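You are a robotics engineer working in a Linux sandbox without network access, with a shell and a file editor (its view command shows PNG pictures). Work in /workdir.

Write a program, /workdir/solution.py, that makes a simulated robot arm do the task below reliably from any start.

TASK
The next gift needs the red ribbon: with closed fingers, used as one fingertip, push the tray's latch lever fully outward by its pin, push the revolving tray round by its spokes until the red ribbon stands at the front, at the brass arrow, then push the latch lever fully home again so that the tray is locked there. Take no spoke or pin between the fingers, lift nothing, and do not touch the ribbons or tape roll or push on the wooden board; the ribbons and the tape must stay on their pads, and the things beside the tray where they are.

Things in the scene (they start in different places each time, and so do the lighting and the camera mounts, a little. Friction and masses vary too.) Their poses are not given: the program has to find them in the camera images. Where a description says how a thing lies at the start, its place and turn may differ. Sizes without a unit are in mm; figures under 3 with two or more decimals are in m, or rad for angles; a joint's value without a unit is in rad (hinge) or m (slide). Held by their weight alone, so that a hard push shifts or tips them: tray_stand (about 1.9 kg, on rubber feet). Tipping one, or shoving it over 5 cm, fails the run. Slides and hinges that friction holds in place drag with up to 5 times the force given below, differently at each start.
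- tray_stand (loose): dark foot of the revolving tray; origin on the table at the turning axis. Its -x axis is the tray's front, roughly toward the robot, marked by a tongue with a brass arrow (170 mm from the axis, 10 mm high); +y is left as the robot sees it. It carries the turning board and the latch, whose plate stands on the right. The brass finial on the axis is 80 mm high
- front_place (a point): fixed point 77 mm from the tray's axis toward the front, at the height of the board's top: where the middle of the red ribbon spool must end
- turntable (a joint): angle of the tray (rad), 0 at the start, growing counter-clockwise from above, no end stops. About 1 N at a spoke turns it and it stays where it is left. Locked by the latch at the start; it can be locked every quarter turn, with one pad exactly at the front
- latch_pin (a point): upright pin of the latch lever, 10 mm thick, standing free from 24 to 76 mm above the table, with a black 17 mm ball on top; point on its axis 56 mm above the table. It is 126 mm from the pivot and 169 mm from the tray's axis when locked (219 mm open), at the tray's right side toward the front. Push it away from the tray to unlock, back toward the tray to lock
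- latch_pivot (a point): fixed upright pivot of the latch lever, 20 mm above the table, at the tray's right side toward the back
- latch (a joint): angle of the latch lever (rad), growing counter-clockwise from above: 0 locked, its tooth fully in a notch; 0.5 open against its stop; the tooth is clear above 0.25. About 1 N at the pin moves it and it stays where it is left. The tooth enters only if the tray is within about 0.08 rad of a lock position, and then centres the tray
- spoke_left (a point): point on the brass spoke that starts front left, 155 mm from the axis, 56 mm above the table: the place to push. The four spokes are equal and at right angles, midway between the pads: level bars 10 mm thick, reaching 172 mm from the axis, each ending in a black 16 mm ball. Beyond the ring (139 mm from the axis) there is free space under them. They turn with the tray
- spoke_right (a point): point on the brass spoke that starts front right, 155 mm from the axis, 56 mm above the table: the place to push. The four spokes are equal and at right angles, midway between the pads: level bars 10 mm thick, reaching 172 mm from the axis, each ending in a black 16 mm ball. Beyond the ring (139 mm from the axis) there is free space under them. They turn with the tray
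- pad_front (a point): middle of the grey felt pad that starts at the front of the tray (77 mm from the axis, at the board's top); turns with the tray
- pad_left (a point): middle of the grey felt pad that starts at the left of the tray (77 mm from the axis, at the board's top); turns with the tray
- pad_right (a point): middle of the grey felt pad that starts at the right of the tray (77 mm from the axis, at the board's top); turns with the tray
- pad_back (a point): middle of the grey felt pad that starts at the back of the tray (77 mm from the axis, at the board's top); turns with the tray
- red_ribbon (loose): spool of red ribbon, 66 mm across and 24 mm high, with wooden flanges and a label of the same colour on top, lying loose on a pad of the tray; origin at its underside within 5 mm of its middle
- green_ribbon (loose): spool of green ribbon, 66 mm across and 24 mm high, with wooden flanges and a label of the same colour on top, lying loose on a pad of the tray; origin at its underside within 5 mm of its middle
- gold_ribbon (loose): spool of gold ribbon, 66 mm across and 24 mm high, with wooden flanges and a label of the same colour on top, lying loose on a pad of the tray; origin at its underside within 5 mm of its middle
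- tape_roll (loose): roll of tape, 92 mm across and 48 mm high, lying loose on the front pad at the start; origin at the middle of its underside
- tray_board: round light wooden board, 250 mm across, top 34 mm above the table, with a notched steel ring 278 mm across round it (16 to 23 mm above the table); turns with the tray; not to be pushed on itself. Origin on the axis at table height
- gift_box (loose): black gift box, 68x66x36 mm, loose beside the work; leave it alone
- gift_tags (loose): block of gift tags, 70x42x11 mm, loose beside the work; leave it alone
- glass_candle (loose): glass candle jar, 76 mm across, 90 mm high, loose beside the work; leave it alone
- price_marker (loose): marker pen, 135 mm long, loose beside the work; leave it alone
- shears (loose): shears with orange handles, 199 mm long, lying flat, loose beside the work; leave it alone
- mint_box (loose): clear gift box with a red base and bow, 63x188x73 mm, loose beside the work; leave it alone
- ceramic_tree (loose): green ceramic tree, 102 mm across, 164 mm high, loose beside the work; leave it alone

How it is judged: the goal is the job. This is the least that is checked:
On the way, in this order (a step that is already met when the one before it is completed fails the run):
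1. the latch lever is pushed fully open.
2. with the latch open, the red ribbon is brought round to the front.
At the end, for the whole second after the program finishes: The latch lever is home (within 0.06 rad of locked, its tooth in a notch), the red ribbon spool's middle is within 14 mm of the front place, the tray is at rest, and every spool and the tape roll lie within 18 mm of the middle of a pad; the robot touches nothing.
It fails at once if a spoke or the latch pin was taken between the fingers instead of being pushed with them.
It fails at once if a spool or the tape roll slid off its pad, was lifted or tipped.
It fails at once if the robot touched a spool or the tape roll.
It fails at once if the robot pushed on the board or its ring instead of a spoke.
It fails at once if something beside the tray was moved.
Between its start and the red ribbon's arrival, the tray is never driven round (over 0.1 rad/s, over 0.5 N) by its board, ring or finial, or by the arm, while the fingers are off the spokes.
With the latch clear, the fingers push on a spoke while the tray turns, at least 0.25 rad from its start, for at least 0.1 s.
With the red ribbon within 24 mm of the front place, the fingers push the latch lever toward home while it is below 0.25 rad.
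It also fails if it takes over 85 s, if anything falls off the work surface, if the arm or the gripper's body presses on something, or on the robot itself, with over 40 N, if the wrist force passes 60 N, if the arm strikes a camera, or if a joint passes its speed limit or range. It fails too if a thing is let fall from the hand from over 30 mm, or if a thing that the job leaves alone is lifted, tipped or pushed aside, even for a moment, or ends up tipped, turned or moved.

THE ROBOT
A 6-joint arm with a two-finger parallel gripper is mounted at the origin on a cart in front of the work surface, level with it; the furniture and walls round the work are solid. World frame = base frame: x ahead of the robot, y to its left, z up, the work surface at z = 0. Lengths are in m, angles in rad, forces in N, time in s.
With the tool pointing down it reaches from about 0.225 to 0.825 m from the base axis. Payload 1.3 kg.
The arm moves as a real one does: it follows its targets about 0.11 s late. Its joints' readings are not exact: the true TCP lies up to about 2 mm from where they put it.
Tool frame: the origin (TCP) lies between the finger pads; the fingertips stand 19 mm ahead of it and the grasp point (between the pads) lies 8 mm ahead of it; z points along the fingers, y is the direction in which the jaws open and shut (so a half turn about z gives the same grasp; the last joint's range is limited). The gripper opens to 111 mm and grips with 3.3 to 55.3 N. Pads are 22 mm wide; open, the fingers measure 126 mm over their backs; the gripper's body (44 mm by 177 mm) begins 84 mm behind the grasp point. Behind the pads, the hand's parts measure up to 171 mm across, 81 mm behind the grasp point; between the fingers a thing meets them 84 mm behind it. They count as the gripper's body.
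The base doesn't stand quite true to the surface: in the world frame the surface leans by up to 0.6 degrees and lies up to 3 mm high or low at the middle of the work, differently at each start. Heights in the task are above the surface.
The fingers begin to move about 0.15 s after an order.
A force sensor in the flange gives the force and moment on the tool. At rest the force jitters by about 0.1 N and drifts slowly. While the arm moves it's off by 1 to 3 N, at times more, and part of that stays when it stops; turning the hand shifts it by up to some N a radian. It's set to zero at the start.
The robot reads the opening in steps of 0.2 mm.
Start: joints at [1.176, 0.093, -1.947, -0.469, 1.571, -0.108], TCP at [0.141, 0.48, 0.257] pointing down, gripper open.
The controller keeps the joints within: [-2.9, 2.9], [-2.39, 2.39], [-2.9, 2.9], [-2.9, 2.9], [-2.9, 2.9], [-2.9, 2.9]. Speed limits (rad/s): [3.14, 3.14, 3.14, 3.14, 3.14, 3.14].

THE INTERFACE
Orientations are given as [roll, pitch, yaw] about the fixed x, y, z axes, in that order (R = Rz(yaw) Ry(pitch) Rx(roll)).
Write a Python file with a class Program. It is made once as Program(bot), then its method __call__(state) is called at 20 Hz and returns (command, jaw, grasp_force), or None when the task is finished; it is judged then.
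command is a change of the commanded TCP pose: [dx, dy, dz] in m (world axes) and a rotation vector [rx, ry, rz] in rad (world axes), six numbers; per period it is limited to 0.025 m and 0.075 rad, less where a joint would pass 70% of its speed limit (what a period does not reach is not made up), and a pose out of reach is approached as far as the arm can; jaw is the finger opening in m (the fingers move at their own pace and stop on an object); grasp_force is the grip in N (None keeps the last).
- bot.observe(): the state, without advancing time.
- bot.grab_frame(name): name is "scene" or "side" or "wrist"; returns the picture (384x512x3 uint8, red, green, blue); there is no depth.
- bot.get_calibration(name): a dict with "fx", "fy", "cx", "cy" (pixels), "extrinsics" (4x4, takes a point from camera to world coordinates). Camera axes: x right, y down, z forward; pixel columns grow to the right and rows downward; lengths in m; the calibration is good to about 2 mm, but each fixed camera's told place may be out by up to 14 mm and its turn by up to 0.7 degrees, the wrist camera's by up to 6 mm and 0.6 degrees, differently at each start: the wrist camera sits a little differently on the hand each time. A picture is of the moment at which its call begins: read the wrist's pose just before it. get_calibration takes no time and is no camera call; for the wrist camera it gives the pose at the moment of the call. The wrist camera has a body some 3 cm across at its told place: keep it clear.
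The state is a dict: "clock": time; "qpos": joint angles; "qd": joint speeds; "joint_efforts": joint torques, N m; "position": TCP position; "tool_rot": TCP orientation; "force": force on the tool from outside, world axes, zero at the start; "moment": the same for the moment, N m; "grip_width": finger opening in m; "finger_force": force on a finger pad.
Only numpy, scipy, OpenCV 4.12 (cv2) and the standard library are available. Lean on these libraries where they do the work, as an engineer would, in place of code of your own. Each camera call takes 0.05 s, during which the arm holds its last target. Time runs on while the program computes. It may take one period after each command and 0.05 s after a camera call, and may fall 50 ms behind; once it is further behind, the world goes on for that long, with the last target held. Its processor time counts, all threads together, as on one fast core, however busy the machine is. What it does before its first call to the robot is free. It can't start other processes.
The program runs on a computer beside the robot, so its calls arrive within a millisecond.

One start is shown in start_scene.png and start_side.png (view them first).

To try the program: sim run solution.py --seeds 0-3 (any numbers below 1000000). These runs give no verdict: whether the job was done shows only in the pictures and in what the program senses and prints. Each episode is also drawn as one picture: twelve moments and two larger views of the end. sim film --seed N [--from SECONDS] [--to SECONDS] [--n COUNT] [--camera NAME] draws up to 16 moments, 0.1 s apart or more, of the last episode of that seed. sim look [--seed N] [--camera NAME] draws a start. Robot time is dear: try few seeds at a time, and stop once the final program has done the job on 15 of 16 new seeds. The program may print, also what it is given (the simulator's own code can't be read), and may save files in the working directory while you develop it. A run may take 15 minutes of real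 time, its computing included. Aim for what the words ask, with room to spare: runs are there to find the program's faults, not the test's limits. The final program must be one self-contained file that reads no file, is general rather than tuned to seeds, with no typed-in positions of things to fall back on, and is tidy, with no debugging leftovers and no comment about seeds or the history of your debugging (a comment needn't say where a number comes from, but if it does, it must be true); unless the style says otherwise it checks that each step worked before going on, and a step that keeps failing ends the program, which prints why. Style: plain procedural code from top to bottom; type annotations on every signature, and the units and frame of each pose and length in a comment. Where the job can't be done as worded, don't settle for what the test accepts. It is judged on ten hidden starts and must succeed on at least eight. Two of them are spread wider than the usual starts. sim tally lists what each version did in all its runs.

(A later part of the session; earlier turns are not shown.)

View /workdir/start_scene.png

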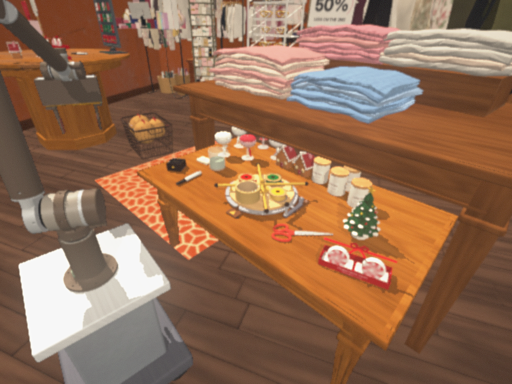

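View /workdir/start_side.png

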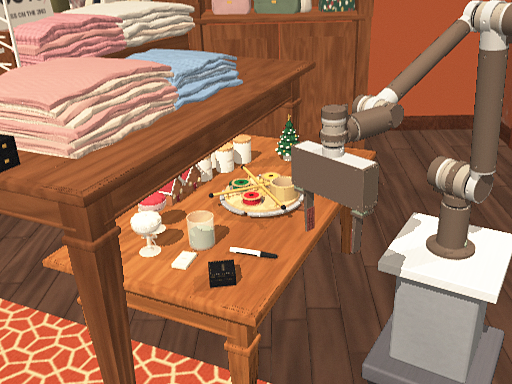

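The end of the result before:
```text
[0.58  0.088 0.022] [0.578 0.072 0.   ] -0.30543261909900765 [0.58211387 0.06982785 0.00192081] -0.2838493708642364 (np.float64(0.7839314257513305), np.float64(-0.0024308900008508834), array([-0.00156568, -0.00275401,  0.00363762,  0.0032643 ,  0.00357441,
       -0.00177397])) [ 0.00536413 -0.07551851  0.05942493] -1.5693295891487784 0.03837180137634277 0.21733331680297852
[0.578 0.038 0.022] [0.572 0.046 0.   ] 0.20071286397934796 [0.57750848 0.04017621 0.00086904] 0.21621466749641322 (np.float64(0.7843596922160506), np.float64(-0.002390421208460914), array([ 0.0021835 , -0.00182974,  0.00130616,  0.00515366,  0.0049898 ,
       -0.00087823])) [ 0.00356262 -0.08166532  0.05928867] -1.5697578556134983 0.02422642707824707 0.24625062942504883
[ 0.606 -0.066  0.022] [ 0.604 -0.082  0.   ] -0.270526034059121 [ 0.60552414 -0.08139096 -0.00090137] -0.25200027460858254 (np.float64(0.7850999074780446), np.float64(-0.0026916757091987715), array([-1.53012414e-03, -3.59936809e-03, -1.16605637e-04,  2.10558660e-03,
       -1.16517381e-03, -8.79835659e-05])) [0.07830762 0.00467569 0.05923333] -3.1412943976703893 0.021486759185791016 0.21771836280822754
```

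```bash
cd /workdir; cat solution.py dev/tail.py > dev/logged.py; sim run dev/logged.py --seeds 0; cat > dev/an.py <<'E'
import pickle,glob,sys,numpy as np
np.set_printoptions(precision=1,suppress=True,linewidth=170,floatmode='fixed')
f=sys.argv[1] if len(sys.argv)>1 else sorted(glob.glob('dev/log_*'))[-1]
L=pickle.load(open(f,'rb'))
t=np.array([s['clock'] for s,o in L['steps']]);F=np.array([s['force'] for s,o in L['steps']]);Q=np.array([s['qpos'] for s,o in L['steps']])
for a,b,lim,i,n,goal,pos in L['marks']:
    k=(t>=a-1e-6)&(t<=b);d=F[k]-F[k][0];m=np.linalg.norm(d,axis=1)
    print('%5.1f-%5.1f lim %4s %3d/%3d'%(a,b,lim,i,n),'goal',goal*1e3,'err',(pos-goal)*1e3,'maxdF %.1f'%m.max(),'end',d[-1])
np.set_printoptions(precision=4)
for x in L['fits']: print(x[0],np.array(x[1:4]))
print(Q.min(0),Q.max(0))
E
python3 dev/an.py
```

```text
seed 0: ran (52.2 s, 0.75 s of it while the program computed)
  peaks (forces smoothed over 0.04 s; joint_speed as a share of its limit): {'wrist_N': 9.54, 'joint_speed': 0.62}
  printed:
    tray at [0.582 0.07  0.002] m, yaw -0.28 rad; the red ribbon is -1.57 rad from the front
    latch pushed to 0.492 rad
    tray turned, -0.030 rad to go
    tray turned, -0.027 rad to go
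    latch pushed to -0.007 rad
    done: the tray is locked, the red ribbon 6.6 mm from the front place
    dev/log_1799214984270.pkl
seed 0 drawn, picture: /workdir/pics/film_5_0.png
1 run
  0.1-  3.8 lim  inf  67/ 67 goal [494.2 179.5 259.6] err [2.0 4.1 4.6] maxdF 12.4 end [  3.5 -10.3   3.3]
  4.1-  5.5 lim  inf  23/ 23 goal [455.5 102.7 259.6] err [ 1.5 -2.6  0.1] maxdF 4.6 end [2.1 3.7 0.1]
  5.9-  7.3 lim  inf  23/ 23 goal [475.3  19.0 259.6] err [-1.1  0.7 -1.1] maxdF 5.4 end [-2.2  4.3  0.1]
  7.9-  9.2 lim  inf  19/ 19 goal [436.3 -43.2 135.8] err [1.8 0.7 1.7] maxdF 4.5 end [ 1.4 -3.4  1.1]
  9.2- 10.6 lim  8.0  23/ 23 goal [477.8 -38.2  67.6] err [-1.8 -0.6 -1.8] maxdF 1.7 end [-0.0 -0.1 -0.0]
 10.6- 11.5 lim  inf  12/ 12 goal [478.9 -47.1  67.6] err [-0.1 -0.2 -0.8] maxdF 1.0 end [-0.2  0.2 -0.3]
 11.5- 13.6 lim 14.0  36/ 36 goal [ 484.5 -104.8   67.2] err [-1.2  3.2 -0.5] maxdF 8.2 end [-3.9  3.9  1.7]
 13.6- 15.9 lim  4.0  40/ 40 goal [ 488.1 -114.2   67.2] err [-1.4  3.9 -0.6] maxdF 0.9 end [-0.1  0.7  0.5]
 15.9- 16.7 lim  inf  10/ 10 goal [ 487.0 -105.3   67.2] err [ 1.3 -4.8  1.9] maxdF 6.1 end [ 3.5 -1.9 -3.8]
 16.7- 17.7 lim  inf  14/ 14 goal [ 445.5 -110.3  135.4] err [ 0.6  0.3 -1.6] maxdF 3.9 end [ 0.6 -2.6  1.1]
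 17.7- 19.3 lim  inf  25/ 25 goal [479.4 142.6 259.7] err [-1.4  0.3 -1.3] maxdF 4.3 end [-0.4 -4.0 -0.1]
 19.8- 21.7 lim  inf  33/ 33 goal [439.0 -34.8 132.7] err [ 0.8 -2.1  1.1] maxdF 7.1 end [-0.5  6.2 -1.5]
 21.7- 23.2 lim  8.0  23/ 23 goal [459.8 -23.5  56.3] err [-0.9  2.1 -1.2] maxdF 1.5 end [-0.3 -0.1  0.6]
 23.2- 24.0 lim  inf  10/ 10 goal [455.5 -15.6  56.3] err [ 0.7  0.9 -0.4] maxdF 1.7 end [ 1.7 -0.3 -0.3]
 24.0- 28.2 lim 14.0  78/ 78 goal [492.4 193.5  57.6] err [ 0.2 -0.1  0.0] maxdF 9.8 end [-2.3 -8.8  0.4]
 28.2- 29.0 lim  inf  10/ 10 goal [484.5 189.1  57.5] err [-0.9  2.5 -0.8] maxdF 3.2 end [ 1.3  2.2 -0.3]
 29.0- 30.0 lim  inf  14/ 14 goal [465.0 202.5 134.0] err [ 0.6 -4.3  0.1] maxdF 1.7 end [ 0.0 -0.1 -0.3]
 30.0- 30.9 lim  inf  12/ 12 goal [479.1 142.5 259.6] err [-0.1  1.5  0.0] maxdF 3.1 end [-0.3  1.0  1.7]
 31.3- 32.2 lim  inf  12/ 12 goal [461.6 199.5 133.9] err [1.4 0.5 2.3] maxdF 3.2 end [ 0.1 -0.9 -1.3]
 32.2- 33.7 lim  8.0  23/ 23 goal [481.1 186.1  57.5] err [-2.5 -0.4 -2.7] maxdF 1.0 end [ 0.1 -0.1  0.1]
 33.7- 34.8 lim  inf  16/ 16 goal [488.8 190.7  57.5] err [ 1.2 -0.3  0.5] maxdF 0.8 end [-0.1 -0.1 -0.1]
 34.8- 35.6 lim 14.0  10/ 10 goal [492.4 193.4  57.5] err [ 0.7 -0.1  0.2] maxdF 2.4 end [-1.7 -1.2  0.3]
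 35.6- 36.4 lim  inf  10/ 10 goal [484.5 189.1  57.5] err [ 0.0  1.4 -0.3] maxdF 2.6 end [ 1.9  1.2 -0.5]
 36.4- 37.4 lim  inf  14/ 14 goal [465.0 202.4 133.9] err [-0.3 -2.3 -0.0] maxdF 1.6 end [-0.0 -0.2  0.5]
 37.4- 38.3 lim  inf  12/ 12 goal [479.1 142.5 259.6] err [0.1 1.1 0.0] maxdF 3.0 end [0.1 1.0 0.7]
 38.7- 40.5 lim  inf  29/ 29 goal [ 449.6 -158.4  135.4] err [-0.1 -1.2  1.0] maxdF 4.7 end [0.1 4.3 0.4]
 40.5- 41.9 lim  8.0  23/ 23 goal [ 491.1 -153.3   67.2] err [ 0.3  1.9 -0.9] maxdF 1.1 end [-0.3 -0.4 -0.1]
 41.9- 42.7 lim  inf  10/ 10 goal [ 490.0 -144.4   67.2] err [ 0.4  0.8 -0.0] maxdF 0.8 end [ 0.5 -0.3  0.0]
 42.7- 44.8 lim 14.0  36/ 36 goal [482.4 -88.1  67.6] err [-1.8 -4.9 -0.4] maxdF 7.8 end [-3.7 -4.3  1.5]
 44.8- 47.1 lim  4.0  39/ 39 goal [483.7 -78.3  67.7] err [-2.1 -8.1 -0.3] maxdF 2.8 end [-1.1 -2.1  0.8]
 47.1- 47.9 lim  inf  10/ 10 goal [484.8 -87.2  67.7] err [-1.1  6.1 -1.2] maxdF 2.9 end [2.2 1.4 0.2]
 47.9- 48.9 lim  inf  14/ 14 goal [443.3 -92.3 135.9] err [2.9 4.0 0.1] maxdF 8.8 end [ 2.3  5.7 -2.7]
 48.9- 50.4 lim  inf  24/ 24 goal [479.2 142.6 259.6] err [-1.1 -2.7 -0.4] maxdF 4.2 end [-0.2 -4.0 -0.5]
[0.5816 0.0700 0.0024] [-0.2832  0.7826 -0.0023]
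[0.5814 0.0699 0.0025] [-0.2832  0.7824  0.4918]
[0.5814 0.0699 0.0025] [-0.2831  0.8157  0.4916]
[0.5814 0.0700 0.0025] [-0.2834  0.8122  0.4932]
[0.5815 0.0698 0.0024] [-0.2832  0.7992 -0.0073]
[-0.6041 -0.0287 -2.6524 -2.2533  1.1074 -0.8801] [ 1.1765  0.7861 -1.9541 -0.4595  1.9693  1.0707]
```

View /workdir/pics/film_5_0.png

```bash
cd /workdir; cat > dev/tr.py <<'E'
import pickle,glob,sys,numpy as np
np.set_printoptions(precision=1,suppress=True,linewidth=170,floatmode='fixed')
L=pickle.load(open(sorted(glob.glob('dev/log_*'))[-1],'rb'))
c=np.array([.141,.48,.257]);c=None
S=L['steps'];C=np.cumsum([np.zeros(3)]+[o[0][:3] for s,o in S[:-1]],axis=0)
P=np.array([s['position'] for s,o in S]);t=np.array([s['clock'] for s,o in S]);F=np.array([s['force'] for s,o in S])
k=np.argmin(abs(t-4.0));C+=P[k]-C[k]
for a,b,st in eval(sys.argv[1]):
    ii=np.where((t>=a)&(t<=b))[0]
    for i in ii[::st]: print('%.2f'%t[i],'cmd',C[i]*1e3,'pos-cmd(lag2)',(P[i]-C[i-2])*1e3,'F',F[i]-F[ii[0]],'q1 %.4f tau1 %.2f'%(S[i][0]['qpos'][0],S[i][0]['joint_efforts'][0]))
    print()
E
python3 dev/tr.py "[(5.2,5.95,1),(10.3,16.8,2),(23.8,29,3),(41.8,48.9,2)]"
```

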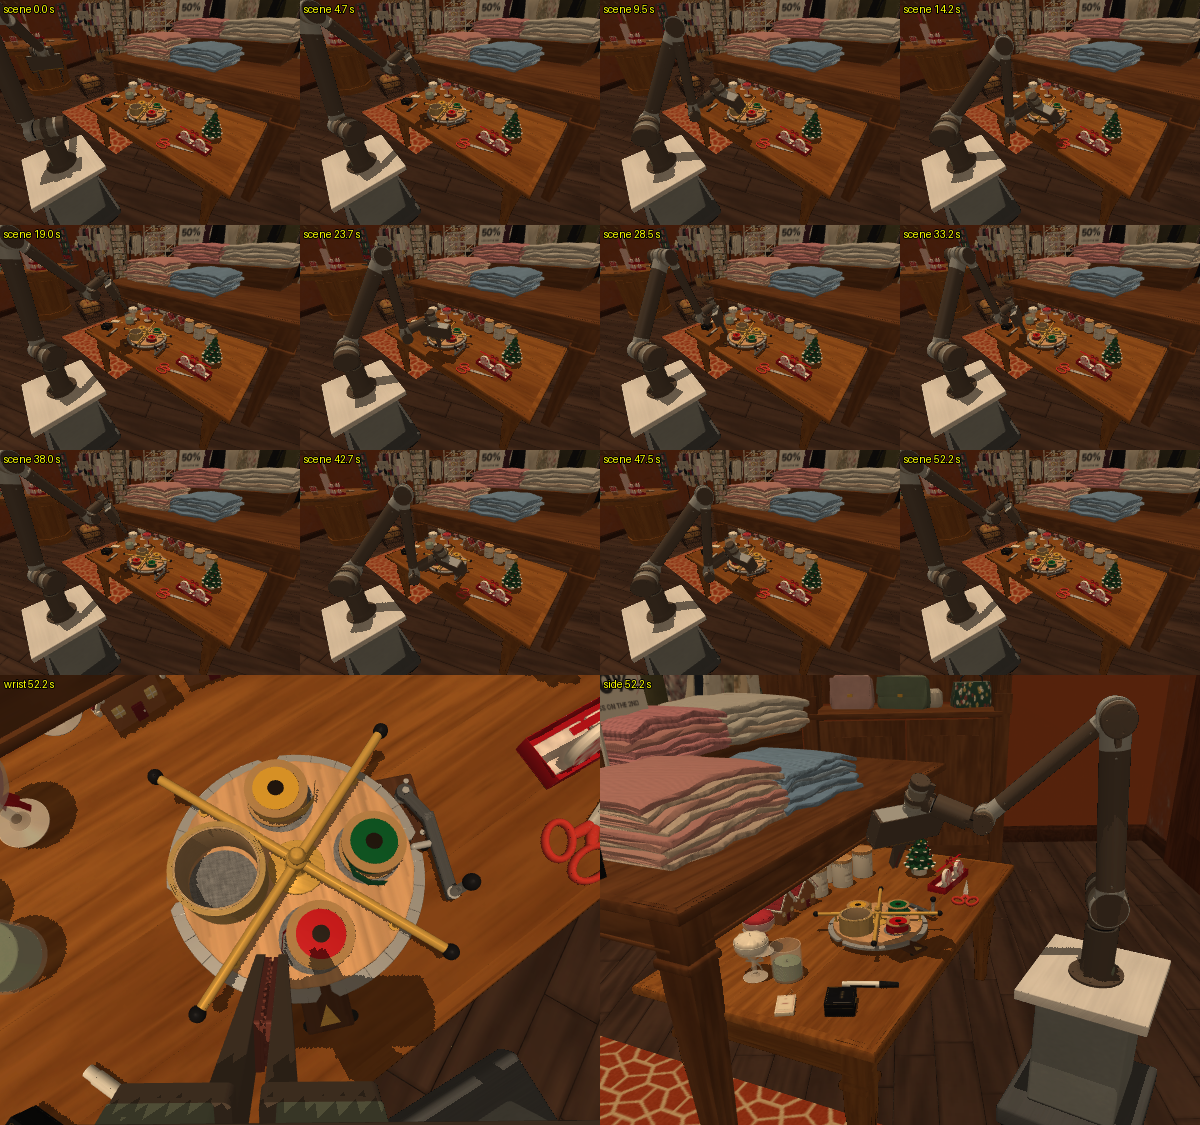

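```text
5.20 cmd [455.5 102.8 259.6] pos-cmd(lag2) [ 5.0 -6.3  0.6] F [0.0 0.0 0.0] q1 0.1353 tau1 -1.03
5.25 cmd [455.5 102.7 259.6] pos-cmd(lag2) [ 4.7 -4.5  0.5] F [ 0.4 -0.3  0.6] q1 0.1307 tau1 -1.38
5.30 cmd [455.5 102.7 259.6] pos-cmd(lag2) [ 4.0 -3.3  0.2] F [ 0.8  1.0 -0.0] q1 0.1296 tau1 -1.77
5.35 cmd [455.5 102.7 259.6] pos-cmd(lag2) [ 3.2 -2.9  0.1] F [0.6 1.5 0.6] q1 0.1294 tau1 -1.07
5.40 cmd [455.5 102.7 259.6] pos-cmd(lag2) [ 2.6 -2.7  0.0] F [ 0.3  1.7 -0.1] q1 0.1294 tau1 -0.01
5.45 cmd [455.5 102.7 259.6] pos-cmd(lag2) [ 2.1 -2.7  0.0] F [0.4 1.2 0.4] q1 0.1294 tau1 0.82
5.50 cmd [455.5 102.7 259.6] pos-cmd(lag2) [ 1.8 -2.6  0.1] F [0.3 1.1 0.1] q1 0.1294 tau1 1.54
5.55 cmd [455.5 102.7 259.6] pos-cmd(lag2) [ 1.5 -2.6  0.1] F [0.6 1.1 0.6] q1 0.1294 tau1 1.72
5.60 cmd [455.5 102.7 259.6] pos-cmd(lag2) [ 1.2 -2.4  0.1] F [0.3 1.1 0.3] q1 0.1299 tau1 1.66
5.65 cmd [455.5 102.7 259.6] pos-cmd(lag2) [ 0.9 -2.0  0.1] F [0.2 1.3 0.4] q1 0.1307 tau1 1.61
5.70 cmd [455.5 102.7 259.6] pos-cmd(lag2) [ 0.7 -1.7  0.1] F [0.4 1.1 0.3] q1 0.1314 tau1 1.64
5.75 cmd [455.5 102.7 259.6] pos-cmd(lag2) [ 0.6 -1.3  0.1] F [0.7 1.0 0.3] q1 0.1322 tau1 1.58
5.80 cmd [455.5 102.7 259.6] pos-cmd(lag2) [ 0.4 -1.0  0.1] F [0.5 1.2 0.2] q1 0.1329 tau1 1.62
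5.85 cmd [455.5 102.7 259.6] pos-cmd(lag2) [ 0.3 -0.7  0.1] F [0.6 1.2 0.2] q1 0.1335 tau1 1.60
5.95 cmd [455.5 102.6 259.6] pos-cmd(lag2) [ 0.2 -0.3  0.1] F [0.8 1.1 0.3] q1 0.1344 tau1 1.60

10.33 cmd [476.1 -38.7  65.7] pos-cmd(lag2) [-0.9 -1.0 -0.2] F [0.0 0.0 0.0] q1 -0.2851 tau1 1.57
10.43 cmd [476.1 -38.7  65.7] pos-cmd(lag2) [-0.5 -0.6 -0.0] F [-0.2  0.0  0.2] q1 -0.2836 tau1 1.59
10.53 cmd [476.1 -38.7  65.7] pos-cmd(lag2) [-0.2 -0.3  0.0] F [-0.3  0.2  0.2] q1 -0.2828 tau1 1.58
10.63 cmd [476.1 -38.7  65.7] pos-cmd(lag2) [-0.1 -0.1  0.1] F [-0.2 -0.0  0.5] q1 -0.2823 tau1 1.60
10.73 cmd [476.2 -39.0  65.8] pos-cmd(lag2) [-0.0  0.0  0.1] F [-0.4  0.1  0.1] q1 -0.2821 tau1 1.45
10.83 cmd [476.7 -40.4  66.1] pos-cmd(lag2) [0.1 0.3 0.1] F [-0.5  0.0  0.3] q1 -0.2820 tau1 -0.66
10.93 cmd [477.5 -42.9  66.6] pos-cmd(lag2) [0.4 1.6 0.2] F [-0.3 -0.1 -0.1] q1 -0.2824 tau1 -1.80
11.03 cmd [478.3 -45.3  67.1] pos-cmd(lag2) [ 0.2  4.0 -1.0] F [-0.3 -0.0  0.0] q1 -0.2837 tau1 -1.79
11.13 cmd [478.9 -46.7  67.4] pos-cmd(lag2) [-0.3  3.3 -2.1] F [-0.5 -0.3  0.1] q1 -0.2910 tau1 -1.58
11.23 cmd [479.0 -47.0  67.5] pos-cmd(lag2) [-0.7  1.5 -2.7] F [-0.4  0.6 -0.0] q1 -0.2985 tau1 -1.56
11.33 cmd [479.0 -47.0  67.5] pos-cmd(lag2) [-0.5  0.2 -2.0] F [-0.6  0.0 -0.1] q1 -0.3019 tau1 -1.58
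11.43 cmd [479.0 -47.0  67.5] pos-cmd(lag2) [-0.4 -0.1 -1.3] F [-0.3  0.4 -0.2] q1 -0.3027 tau1 -1.70
11.53 cmd [479.0 -47.0  67.5] pos-cmd(lag2) [-0.2 -0.2 -0.7] F [-0.5  0.2  0.2] q1 -0.3029 tau1 -1.74
11.63 cmd [478.9 -47.1  67.5] pos-cmd(lag2) [-0.1 -0.3 -0.3] F [-0.5  0.2  0.3] q1 -0.3029 tau1 -1.71
11.73 cmd [478.9 -47.7  67.5] pos-cmd(lag2) [-0.0 -0.1 -0.1] F [-0.0  0.3 -0.0] q1 -0.3029 tau1 -1.79
11.83 cmd [478.7 -49.1  67.5] pos-cmd(lag2) [ 0.0  0.3 -0.0] F [-0.3  0.3 -0.1] q1 -0.3035 tau1 -1.81
11.93 cmd [478.4 -51.4  67.5] pos-cmd(lag2) [0.1 1.2 0.0] F [0.4 0.7 0.1] q1 -0.3057 tau1 -2.35
12.03 cmd [478.1 -54.8  67.5] pos-cmd(lag2) [0.4 3.2 0.2] F [-0.4  0.9 -0.8] q1 -0.3124 tau1 -2.50
12.13 cmd [477.9 -59.2  67.4] pos-cmd(lag2) [0.5 6.1 0.3] F [-0.0  5.8 -0.6] q1 -0.3189 tau1 -5.06
12.23 cmd [477.8 -64.4  67.4] pos-cmd(lag2) [-0.1  4.9  0.1] F [-2.2  5.5  1.4] q1 -0.3304 tau1 -4.41
12.33 cmd [478.0 -70.1  67.4] pos-cmd(lag2) [-0.7  4.9  0.1] F [-4.2  6.1  2.8] q1 -0.3436 tau1 -4.42
12.43 cmd [478.4 -76.2  67.3] pos-cmd(lag2) [-1.1  4.8 -0.0] F [-5.2  5.8  2.6] q1 -0.3580 tau1 -4.24
12.53 cmd [479.1 -82.2  67.3] pos-cmd(lag2) [-1.2  4.4 -0.2] F [-5.0  6.2  2.6] q1 -0.3728 tau1 -4.02
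12.63 cmd [480.1 -87.8  67.3] pos-cmd(lag2) [-1.2  4.1 -0.3] F [-5.3  5.3  2.6] q1 -0.3870 tau1 -3.83
12.73 cmd [481.2 -92.9  67.2] pos-cmd(lag2) [-1.3  3.9 -0.4] F [-4.9  4.6  2.2] q1 -0.3999 tau1 -3.68
12.83 cmd [482.2 -97.1  67.2] pos-cmd(lag2) [-1.3  3.7 -0.4] F [-4.7  4.5  2.3] q1 -0.4111 tau1 -3.56
12.93 cmd [ 483.2 -100.4   67.2] pos-cmd(lag2) [-1.3  3.5 -0.4] F [-4.5  4.2  1.9] q1 -0.4201 tau1 -3.49
13.03 cmd [ 483.9 -102.7   67.2] pos-cmd(lag2) [-1.3  3.4 -0.4] F [-3.9  3.9  2.0] q1 -0.4269 tau1 -3.44
13.13 cmd [ 484.3 -104.0   67.2] pos-cmd(lag2) [-1.3  3.3 -0.4] F [-4.3  4.2  2.3] q1 -0.4316 tau1 -3.41
13.23 cmd [ 484.5 -104.6   67.1] pos-cmd(lag2) [-1.3  3.2 -0.4] F [-4.2  4.1  1.8] q1 -0.4343 tau1 -3.39
13.33 cmd [ 484.5 -104.7   67.1] pos-cmd(lag2) [-1.3  3.2 -0.4] F [-4.5  4.0  1.7] q1 -0.4355 tau1 -3.41
13.43 cmd [ 484.5 -104.7   67.1] pos-cmd(lag2) [-1.3  3.1 -0.5] F [-4.7  4.1  2.0] q1 -0.4358 tau1 -3.42
13.53 cmd [ 484.5 -104.7   67.1] pos-cmd(lag2) [-1.3  3.1 -0.5] F [-4.3  4.1  1.7] q1 -0.4358 tau1 -3.43
13.63 cmd [ 484.5 -104.7   67.1] pos-cmd(lag2) [-1.3  3.1 -0.4] F [-4.4  4.1  1.9] q1 -0.4358 tau1 -3.43
13.73 cmd [ 484.7 -105.1   67.1] pos-cmd(lag2) [-1.3  3.1 -0.4] F [-4.3  4.1  2.0] q1 -0.4358 tau1 -3.91
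13.83 cmd [ 484.9 -105.6   67.1] pos-cmd(lag2) [-1.2  3.2 -0.5] F [-4.7  3.9  2.0] q1 -0.4366 tau1 -3.44
13.93 cmd [ 485.0 -106.1   67.1] pos-cmd(lag2) [-1.2  3.2 -0.5] F [-4.5  4.3  2.4] q1 -0.4375 tau1 -3.48
14.03 cmd [ 485.2 -106.6   67.1] pos-cmd(lag2) [-1.1  3.2 -0.5] F [-4.4  4.5  2.5] q1 -0.4384 tau1 -3.51
14.13 cmd [ 485.4 -107.1   67.1] pos-cmd(lag2) [-1.2  3.2 -0.5] F [-4.2  4.4  1.8] q1 -0.4394 tau1 -3.52
14.23 cmd [ 485.5 -107.5   67.1] pos-cmd(lag2) [-1.2  3.2 -0.5] F [-4.3  4.2  2.0] q1 -0.4403 tau1 -3.47
14.33 cmd [ 485.7 -108.0   67.1] pos-cmd(lag2) [-1.3  3.1 -0.5] F [-4.3  4.2  1.9] q1 -0.4412 tau1 -3.44
14.43 cmd [ 485.9 -108.5   67.1] pos-cmd(lag2) [-1.3  3.1 -0.5] F [-4.3  3.8  1.5] q1 -0.4422 tau1 -3.40
14.53 cmd [ 486.1 -109.0   67.1] pos-cmd(lag2) [-1.3  3.0 -0.5] F [-4.0  4.1  2.1] q1 -0.4431 tau1 -3.42
14.63 cmd [ 486.3 -109.4   67.1] pos-cmd(lag2) [-1.3  3.0 -0.5] F [-4.3  3.7  1.7] q1 -0.4440 tau1 -3.43
14.73 cmd [ 486.4 -109.9   67.1] pos-cmd(lag2) [-1.3  3.0 -0.5] F [-4.2  4.0  1.8] q1 -0.4450 tau1 -3.42
14.83 cmd [ 486.6 -110.4   67.1] pos-cmd(lag2) [-1.3  3.0 -0.5] F [-4.4  4.0  1.7] q1 -0.4458 tau1 -3.41
14.93 cmd [ 486.8 -110.8   67.1] pos-cmd(lag2) [-1.3  3.0 -0.5] F [-4.0  3.9  1.6] q1 -0.4467 tau1 -3.41
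15.03 cmd [ 487.0 -111.3   67.1] pos-cmd(lag2) [-1.3  3.0 -0.5] F [-4.0  3.9  1.8] q1 -0.4476 tau1 -3.38
15.13 cmd [ 487.2 -111.8   67.1] pos-cmd(lag2) [-1.3  3.0 -0.5] F [-4.4  4.2  1.9] q1 -0.4485 tau1 -3.36
15.23 cmd [ 487.4 -112.2   67.1] pos-cmd(lag2) [-1.3  3.0 -0.5] F [-4.0  3.7  1.8] q1 -0.4493 tau1 -3.36
15.33 cmd [ 487.6 -112.7   67.1] pos-cmd(lag2) [-1.3  3.0 -0.5] F [-4.1  4.0  1.7] q1 -0.4502 tau1 -3.34
15.43 cmd [ 487.8 -113.2   67.1] pos-cmd(lag2) [-1.3  2.9 -0.5] F [-4.1  3.8  1.6] q1 -0.4511 tau1 -3.34
15.53 cmd [ 488.0 -113.6   67.1] pos-cmd(lag2) [-1.3  2.9 -0.5] F [-4.1  3.6  1.5] q1 -0.4519 tau1 -3.35
15.63 cmd [ 488.2 -114.1   67.1] pos-cmd(lag2) [-1.3  3.4 -0.5] F [-4.3  4.3  1.9] q1 -0.4525 tau1 -3.55
15.73 cmd [ 488.2 -114.1   67.1] pos-cmd(lag2) [-1.4  3.8 -0.5] F [-4.5  4.7  2.2] q1 -0.4528 tau1 -3.69
15.83 cmd [ 488.2 -114.1   67.1] pos-cmd(lag2) [-1.4  3.8 -0.5] F [-4.7  4.8  2.3] q1 -0.4528 tau1 -3.68
15.93 cmd [ 488.2 -114.1   67.1] pos-cmd(lag2) [-1.4  3.8 -0.5] F [-4.5  4.8  2.3] q1 -0.4528 tau1 -3.66
16.03 cmd [ 488.2 -113.8   67.1] pos-cmd(lag2) [-1.4  3.8 -0.5] F [-4.6  4.6  2.3] q1 -0.4528 tau1 -3.28
16.13 cmd [ 488.3 -112.5   67.3] pos-cmd(lag2) [-1.4  3.5 -0.5] F [-4.8  4.7  2.2] q1 -0.4528 tau1 -0.83
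16.23 cmd [ 488.4 -110.7   67.5] pos-cmd(lag2) [-1.5  2.2 -0.7] F [-4.6  5.0  1.6] q1 -0.4515 tau1 0.21
16.33 cmd [ 488.4 -109.4   67.7] pos-cmd(lag2) [-1.5  0.4 -0.8] F [-4.6  4.2 -0.2] q1 -0.4476 tau1 0.38
16.43 cmd [ 488.4 -109.1   67.7] pos-cmd(lag2) [-1.1 -0.8 -0.4] F [-2.2  2.8 -2.2] q1 -0.4445 tau1 0.52
16.53 cmd [ 488.4 -109.1   67.7] pos-cmd(lag2) [-0.4 -1.1  0.8] F [-1.0  3.1 -1.7] q1 -0.4426 tau1 0.52
16.63 cmd [ 488.4 -109.1   67.7] pos-cmd(lag2) [-0.3 -1.1  1.1] F [-1.0  2.9 -1.8] q1 -0.4414 tau1 0.64
16.73 cmd [ 488.4 -109.1   67.7] pos-cmd(lag2) [-0.1 -1.0  1.4] F [-1.0  2.9 -1.4] q1 -0.4406 tau1 0.80

23.81 cmd [455.6 -15.7  56.3] pos-cmd(lag2) [ 0.7  1.1 -0.4] F [0.0 0.0 0.0] q1 -0.2402 tau1 0.99
23.96 cmd [455.6 -15.7  56.3] pos-cmd(lag2) [ 0.5  1.0 -0.4] F [0.5 0.2 0.3] q1 -0.2407 tau1 -0.07
24.11 cmd [455.6 -15.5  56.3] pos-cmd(lag2) [ 0.2  0.8 -0.6] F [0.3 0.2 0.6] q1 -0.2413 tau1 -0.81
24.26 cmd [455.1 -14.9  56.3] pos-cmd(lag2) [-0.2  0.2 -0.7] F [ 0.6 -0.0 -0.0] q1 -0.2423 tau1 -0.09
24.41 cmd [454.0 -13.1  56.4] pos-cmd(lag2) [-0.2 -1.2 -0.3] F [ 0.4  0.0 -0.0] q1 -0.2425 tau1 1.81
24.56 cmd [452.0  -9.9  56.4] pos-cmd(lag2) [ 0.1 -2.5  0.6] F [ 0.5 -0.6 -0.3] q1 -0.2375 tau1 2.39
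24.71 cmd [449.1  -5.1  56.4] pos-cmd(lag2) [ 0.2 -1.9  1.8] F [-0.7 -1.8 -0.4] q1 -0.2245 tau1 2.48
24.86 cmd [445.5   1.7  56.5] pos-cmd(lag2) [ 0.1 -1.6  1.8] F [ 0.2 -1.9 -0.4] q1 -0.2066 tau1 2.62
25.01 cmd [441.5  10.5  56.5] pos-cmd(lag2) [ 0.0 -1.5  1.7] F [-0.8 -3.2 -0.2] q1 -0.1821 tau1 2.68
25.16 cmd [437.4  21.3  56.6] pos-cmd(lag2) [ 0.0 -1.5  1.7] F [-0.7 -3.7  0.4] q1 -0.1496 tau1 2.71
25.31 cmd [433.7  34.1  56.7] pos-cmd(lag2) [-0.0 -1.4  1.6] F [-0.7 -3.6  0.7] q1 -0.1083 tau1 2.70
25.46 cmd [431.0  48.6  56.8] pos-cmd(lag2) [-0.1 -1.2  1.5] F [-1.4 -3.7  0.2] q1 -0.0586 tau1 2.62
25.61 cmd [429.6  64.5  56.9] pos-cmd(lag2) [-0.4 -0.9  1.5] F [ 0.8 -5.1 -0.3] q1 -0.0018 tau1 2.54
25.76 cmd [430.0  81.2  57.0] pos-cmd(lag2) [-1.0 -1.1  1.1] F [ 0.9 -4.9  3.7] q1 0.0588 tau1 2.58
25.91 cmd [432.3  98.2  57.1] pos-cmd(lag2) [-1.7 -1.4 -1.1] F [ 1.3 -6.0  3.0] q1 0.1201 tau1 2.60
26.06 cmd [436.4 114.8  57.2] pos-cmd(lag2) [-2.0 -1.6 -1.7] F [-0.0 -7.6  3.2] q1 0.1781 tau1 2.54
26.21 cmd [442.3 130.4  57.3] pos-cmd(lag2) [-2.3 -1.8 -2.2] F [-0.1 -8.2  1.9] q1 0.2297 tau1 2.47
26.36 cmd [449.3 144.6  57.4] pos-cmd(lag2) [-2.6 -2.0 -2.7] F [-0.5 -9.3  2.5] q1 0.2729 tau1 2.35
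26.51 cmd [456.6 156.3  57.4] pos-cmd(lag2) [-2.9 -2.3 -2.7] F [-0.0 -8.5  1.6] q1 0.3025 tau1 2.66
26.66 cmd [464.0 166.3  57.5] pos-cmd(lag2) [-2.7 -1.7 -1.5] F [-1.2 -7.8 -0.5] q1 0.3221 tau1 2.64
26.81 cmd [471.2 174.6  57.5] pos-cmd(lag2) [-1.3 -0.0  0.7] F [-2.1 -8.6 -1.1] q1 0.3383 tau1 2.17
26.96 cmd [477.7 181.1  57.5] pos-cmd(lag2) [-0.4  0.1  0.8] F [-1.8 -8.6 -0.1] q1 0.3491 tau1 2.26
27.11 cmd [483.2 186.0  57.5] pos-cmd(lag2) [ 0.0 -0.0  0.6] F [-0.8 -8.2 -0.3] q1 0.3562 tau1 2.37
27.26 cmd [487.3 189.5  57.6] pos-cmd(lag2) [0.2 0.1 0.5] F [-1.1 -8.2  0.1] q1 0.3610 tau1 2.27
27.41 cmd [490.2 191.7  57.6] pos-cmd(lag2) [ 0.2 -0.1  0.3] F [-1.5 -8.6  0.8] q1 0.3639 tau1 2.40
27.56 cmd [491.8 192.9  57.6] pos-cmd(lag2) [ 0.2 -0.2  0.2] F [-1.5 -8.6  0.7] q1 0.3656 tau1 2.49
27.71 cmd [492.4 193.4  57.6] pos-cmd(lag2) [ 0.1 -0.3  0.1] F [-1.8 -8.5  1.0] q1 0.3664 tau1 2.47
27.86 cmd [492.5 193.4  57.6] pos-cmd(lag2) [ 0.0 -0.2  0.1] F [-1.7 -8.7  0.7] q1 0.3668 tau1 2.44
28.01 cmd [492.5 193.4  57.6] pos-cmd(lag2) [ 0.0 -0.1  0.0] F [-1.8 -8.9  0.8] q1 0.3670 tau1 2.49
28.16 cmd [492.5 193.4  57.6] pos-cmd(lag2) [ 0.0 -0.1  0.0] F [-1.8 -8.6  0.8] q1 0.3670 tau1 2.49
28.31 cmd [491.2 192.8  57.6] pos-cmd(lag2) [ 0.1 -0.1  0.0] F [-1.8 -8.7  0.8] q1 0.3669 tau1 2.30
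28.46 cmd [487.0 190.6  57.5] pos-cmd(lag2) [ 1.5  2.3 -0.3] F [-1.1 -8.2  0.4] q1 0.3671 tau1 1.38
28.61 cmd [484.5 189.3  57.5] pos-cmd(lag2) [-1.3  6.3 -3.2] F [-0.5 -6.3 -0.3] q1 0.3728 tau1 -0.53
28.76 cmd [484.5 189.2  57.5] pos-cmd(lag2) [-2.2  6.4 -2.5] F [-0.5 -6.2  0.6] q1 0.3755 tau1 -2.14
28.91 cmd [484.5 189.2  57.5] pos-cmd(lag2) [-1.2  3.3 -1.1] F [-0.7 -6.5  0.4] q1 0.3702 tau1 -1.77

41.84 cmd [ 491.2 -151.9   66.2] pos-cmd(lag2) [0.2 0.5 0.1] F [0.0 0.0 0.0] q1 -0.5344 tau1 1.45
41.94 cmd [ 491.2 -151.9   66.2] pos-cmd(lag2) [0.2 0.5 0.1] F [ 0.2 -0.3 -0.0] q1 -0.5344 tau1 1.17
42.04 cmd [ 491.1 -151.5   66.3] pos-cmd(lag2) [0.3 0.5 0.2] F [ 0.3 -0.1 -0.1] q1 -0.5344 tau1 1.28
42.14 cmd [ 490.7 -149.7   66.5] pos-cmd(lag2) [ 0.5 -0.2  0.5] F [ 0.2 -0.2 -0.3] q1 -0.5340 tau1 1.80
42.24 cmd [ 490.2 -147.1   66.8] pos-cmd(lag2) [ 1.6 -1.2  1.3] F [ 0.9 -0.2  0.0] q1 -0.5307 tau1 1.72
42.34 cmd [ 489.8 -145.3   67.1] pos-cmd(lag2) [ 1.7 -1.1  1.2] F [ 0.5 -0.5  0.2] q1 -0.5253 tau1 1.57
42.44 cmd [ 489.8 -144.9   67.1] pos-cmd(lag2) [ 1.2 -0.3  0.5] F [ 0.1 -0.3  0.5] q1 -0.5204 tau1 1.56
42.54 cmd [ 489.8 -144.9   67.1] pos-cmd(lag2) [1.2 1.4 0.2] F [ 0.2 -0.1  0.2] q1 -0.5163 tau1 1.53
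42.64 cmd [ 489.8 -144.9   67.1] pos-cmd(lag2) [1.0 1.3 0.2] F [ 0.5 -0.6  0.0] q1 -0.5165 tau1 0.40
42.74 cmd [ 489.8 -144.9   67.1] pos-cmd(lag2) [0.7 1.3 0.1] F [ 0.8 -0.6  0.0] q1 -0.5168 tau1 -0.40
42.84 cmd [ 489.7 -144.8   67.1] pos-cmd(lag2) [0.6 1.3 0.0] F [ 1.0 -0.4  0.2] q1 -0.5167 tau1 -1.10
42.94 cmd [ 489.5 -144.2   67.1] pos-cmd(lag2) [ 0.5  1.2 -0.0] F [ 0.9 -0.5 -0.2] q1 -0.5168 tau1 -1.35
43.04 cmd [ 489.1 -143.0   67.1] pos-cmd(lag2) [0.2 0.6 0.1] F [ 0.8 -0.4 -0.1] q1 -0.5173 tau1 -0.62
43.14 cmd [ 488.3 -140.7   67.1] pos-cmd(lag2) [-0.2 -0.7  0.3] F [ 1.0 -0.4 -0.2] q1 -0.5184 tau1 1.68
43.24 cmd [ 487.3 -137.6   67.2] pos-cmd(lag2) [-0.9 -3.1  0.2] F [ 0.8 -0.4  0.2] q1 -0.5196 tau1 1.79
43.34 cmd [ 486.1 -133.4   67.2] pos-cmd(lag2) [-1.0 -5.8  0.2] F [ 3.0 -4.4 -1.3] q1 -0.5155 tau1 3.48
43.44 cmd [ 484.8 -128.5   67.2] pos-cmd(lag2) [-1.3 -6.0  0.1] F [ 0.1 -5.7  0.1] q1 -0.5080 tau1 4.56
43.54 cmd [ 483.7 -123.0   67.3] pos-cmd(lag2) [-1.7 -6.1  0.1] F [-2.4 -6.2  1.4] q1 -0.4984 tau1 5.31
43.64 cmd [ 482.8 -117.2   67.3] pos-cmd(lag2) [-2.1 -6.5  0.0] F [-3.0 -6.9  2.5] q1 -0.4881 tau1 5.83
43.74 cmd [ 482.1 -111.3   67.3] pos-cmd(lag2) [-2.0 -6.1 -0.1] F [-3.6 -6.0  2.2] q1 -0.4757 tau1 5.37
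43.84 cmd [ 481.7 -105.7   67.4] pos-cmd(lag2) [-1.9 -5.8 -0.1] F [-3.4 -6.0  2.0] q1 -0.4628 tau1 5.12
43.94 cmd [ 481.6 -100.6   67.4] pos-cmd(lag2) [-1.8 -5.4 -0.1] F [-3.0 -5.6  1.9] q1 -0.4499 tau1 4.93
44.04 cmd [481.7 -96.3  67.4] pos-cmd(lag2) [-1.7 -5.1 -0.2] F [-2.7 -5.9  2.0] q1 -0.4380 tau1 4.74
44.14 cmd [481.8 -92.9  67.5] pos-cmd(lag2) [-1.6 -4.9 -0.2] F [-2.5 -4.6  1.6] q1 -0.4276 tau1 4.60
44.24 cmd [482.0 -90.6  67.5] pos-cmd(lag2) [-1.6 -4.7 -0.2] F [-2.2 -5.2  1.6] q1 -0.4194 tau1 4.50
44.34 cmd [482.1 -89.2  67.5] pos-cmd(lag2) [-1.6 -4.6 -0.2] F [-3.2 -5.0  1.1] q1 -0.4136 tau1 4.47
44.44 cmd [482.2 -88.7  67.5] pos-cmd(lag2) [-1.6 -4.5 -0.2] F [-2.9 -4.5  1.4] q1 -0.4101 tau1 4.43
44.54 cmd [482.2 -88.6  67.5] pos-cmd(lag2) [-1.6 -4.5 -0.2] F [-2.7 -5.0  1.4] q1 -0.4085 tau1 4.48
44.64 cmd [482.2 -88.6  67.5] pos-cmd(lag2) [-1.6 -4.4 -0.2] F [-2.8 -5.0  1.6] q1 -0.4082 tau1 4.53
44.74 cmd [482.2 -88.6  67.5] pos-cmd(lag2) [-1.6 -4.4 -0.2] F [-3.0 -5.0  1.4] q1 -0.4082 tau1 4.53
44.84 cmd [482.2 -88.6  67.5] pos-cmd(lag2) [-1.6 -4.4 -0.2] F [-2.9 -4.9  1.5] q1 -0.4082 tau1 4.53
44.94 cmd [482.2 -88.1  67.5] pos-cmd(lag2) [-1.6 -4.4 -0.2] F [-2.6 -5.0  1.3] q1 -0.4081 tau1 4.68
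45.04 cmd [482.3 -87.6  67.5] pos-cmd(lag2) [-1.5 -4.5 -0.2] F [-2.3 -5.1  1.4] q1 -0.4069 tau1 4.49
45.14 cmd [482.3 -87.1  67.5] pos-cmd(lag2) [-1.5 -4.5 -0.2] F [-2.9 -5.3  1.5] q1 -0.4057 tau1 4.54
45.24 cmd [482.4 -86.6  67.5] pos-cmd(lag2) [-1.4 -4.5 -0.2] F [-2.8 -5.4  1.5] q1 -0.4043 tau1 4.50
45.34 cmd [482.4 -86.1  67.5] pos-cmd(lag2) [-1.3 -4.5 -0.2] F [-2.8 -4.9  1.2] q1 -0.4031 tau1 4.51
45.44 cmd [482.5 -85.6  67.5] pos-cmd(lag2) [-1.3 -4.5 -0.2] F [-2.4 -5.4  1.0] q1 -0.4018 tau1 4.54
45.54 cmd [482.5 -85.1  67.5] pos-cmd(lag2) [-1.4 -4.3 -0.2] F [-2.2 -5.3  1.1] q1 -0.4004 tau1 4.45
45.64 cmd [482.6 -84.5  67.5] pos-cmd(lag2) [-1.4 -4.3 -0.2] F [-2.6 -4.9  1.2] q1 -0.3992 tau1 4.45
45.74 cmd [482.7 -84.0  67.5] pos-cmd(lag2) [-1.5 -4.3 -0.2] F [-2.8 -5.0  1.5] q1 -0.3979 tau1 4.47
45.84 cmd [482.7 -83.5  67.5] pos-cmd(lag2) [-1.5 -4.3 -0.2] F [-2.7 -5.0  1.7] q1 -0.3967 tau1 4.46
45.94 cmd [482.8 -83.0  67.5] pos-cmd(lag2) [-1.5 -4.3 -0.2] F [-2.5 -4.8  1.2] q1 -0.3954 tau1 4.47
46.04 cmd [482.9 -82.5  67.5] pos-cmd(lag2) [-1.5 -4.4 -0.2] F [-2.6 -5.1  1.4] q1 -0.3942 tau1 4.54
46.14 cmd [482.9 -82.0  67.5] pos-cmd(lag2) [-1.5 -4.7 -0.2] F [-3.0 -5.1  1.7] q1 -0.3931 tau1 4.67
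46.24 cmd [483.0 -81.5  67.5] pos-cmd(lag2) [-1.5 -5.0 -0.2] F [-2.8 -5.7  1.7] q1 -0.3921 tau1 4.83
46.34 cmd [483.1 -81.0  67.5] pos-cmd(lag2) [-1.6 -5.4 -0.2] F [-3.5 -5.7  1.6] q1 -0.3912 tau1 4.98
46.44 cmd [483.2 -80.5  67.5] pos-cmd(lag2) [-1.6 -5.7 -0.2] F [-3.2 -6.0  1.7] q1 -0.3903 tau1 5.15
46.54 cmd [483.3 -80.0  67.5] pos-cmd(lag2) [-1.7 -6.2 -0.2] F [-3.7 -6.2  1.8] q1 -0.3895 tau1 5.35
46.64 cmd [483.3 -79.5  67.5] pos-cmd(lag2) [-1.7 -6.6 -0.2] F [-3.8 -6.9  2.1] q1 -0.3886 tau1 5.54
46.74 cmd [483.4 -79.0  67.5] pos-cmd(lag2) [-1.8 -7.0 -0.2] F [-4.3 -7.2  2.1] q1 -0.3877 tau1 5.72
46.84 cmd [483.5 -78.8  67.5] pos-cmd(lag2) [-1.8 -7.4 -0.2] F [-4.2 -7.0  2.3] q1 -0.3869 tau1 5.88
46.94 cmd [483.5 -78.8  67.5] pos-cmd(lag2) [-1.9 -7.6 -0.1] F [-4.1 -7.1  2.2] q1 -0.3866 tau1 5.93
47.04 cmd [483.5 -78.8  67.5] pos-cmd(lag2) [-1.8 -7.6 -0.1] F [-4.0 -7.1  2.2] q1 -0.3866 tau1 5.89
47.14 cmd [483.5 -78.8  67.5] pos-cmd(lag2) [-1.8 -7.6 -0.1] F [-4.0 -7.1  2.2] q1 -0.3866 tau1 5.84
47.24 cmd [484.0 -78.9  67.6] pos-cmd(lag2) [-1.9 -7.6 -0.1] F [-4.0 -7.0  2.1] q1 -0.3866 tau1 5.11
47.34 cmd [485.0 -79.2  67.7] pos-cmd(lag2) [-2.3 -7.4 -0.2] F [-4.0 -7.4  2.1] q1 -0.3867 tau1 3.04
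47.44 cmd [486.1 -79.5  67.8] pos-cmd(lag2) [-3.1 -5.7 -0.4] F [-3.6 -7.7  4.2] q1 -0.3870 tau1 1.49
47.54 cmd [486.6 -79.7  67.8] pos-cmd(lag2) [-2.9 -1.7 -1.0] F [-1.7 -5.2  2.0] q1 -0.3860 tau1 0.30
47.64 cmd [486.6 -79.7  67.8] pos-cmd(lag2) [-3.0 -1.5 -1.2] F [-1.6 -5.4  2.1] q1 -0.3865 tau1 0.57
47.74 cmd [486.6 -79.7  67.8] pos-cmd(lag2) [-3.0 -1.5 -1.3] F [-2.5 -5.6  2.9] q1 -0.3868 tau1 0.77
47.84 cmd [486.6 -79.7  67.8] pos-cmd(lag2) [-3.0 -1.4 -1.3] F [-2.2 -5.4  2.6] q1 -0.3869 tau1 0.81
47.94 cmd [486.5 -79.7  68.0] pos-cmd(lag2) [-3.0 -1.5 -1.3] F [-2.1 -5.5  2.7] q1 -0.3870 tau1 0.74
48.04 cmd [483.8 -80.4  72.6] pos-cmd(lag2) [-2.8 -1.4 -1.6] F [-1.8 -5.6  3.4] q1 -0.3874 tau1 0.42
48.14 cmd [476.7 -82.4  84.9] pos-cmd(lag2) [-1.8 -0.8 -3.6] F [ 3.4 -3.9 -4.3] q1 -0.3910 tau1 -0.34
48.24 cmd [466.4 -85.3 102.5] pos-cmd(lag2) [-2.0  0.8 -3.6] F [ 2.1 -3.2 -3.0] q1 -0.4012 tau1 -0.77
48.34 cmd [456.2 -88.1 120.1] pos-cmd(lag2) [-0.6  4.6 -2.9] F [ 1.0  0.0 -0.6] q1 -0.4133 tau1 -1.81
48.44 cmd [449.0 -90.1 132.3] pos-cmd(lag2) [ 0.7  6.7 -3.1] F [0.6 0.7 0.0] q1 -0.4256 tau1 -1.80
48.54 cmd [446.4 -90.8 136.9] pos-cmd(lag2) [ 1.3  6.9 -3.4] F [-0.6 -0.2  0.6] q1 -0.4370 tau1 -1.55
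48.64 cmd [446.2 -90.8 137.2] pos-cmd(lag2) [ 1.1  6.6 -3.2] F [ 0.5 -0.3 -0.2] q1 -0.4423 tau1 -1.78
48.74 cmd [446.2 -90.8 137.2] pos-cmd(lag2) [ 0.5  5.1 -2.1] F [ 0.6  0.1 -0.1] q1 -0.4461 tau1 -1.72
48.84 cmd [446.2 -90.8 137.2] pos-cmd(lag2) [ 0.1  3.3 -1.5] F [0.3 0.2 0.2] q1 -0.4494 tau1 -1.70
```

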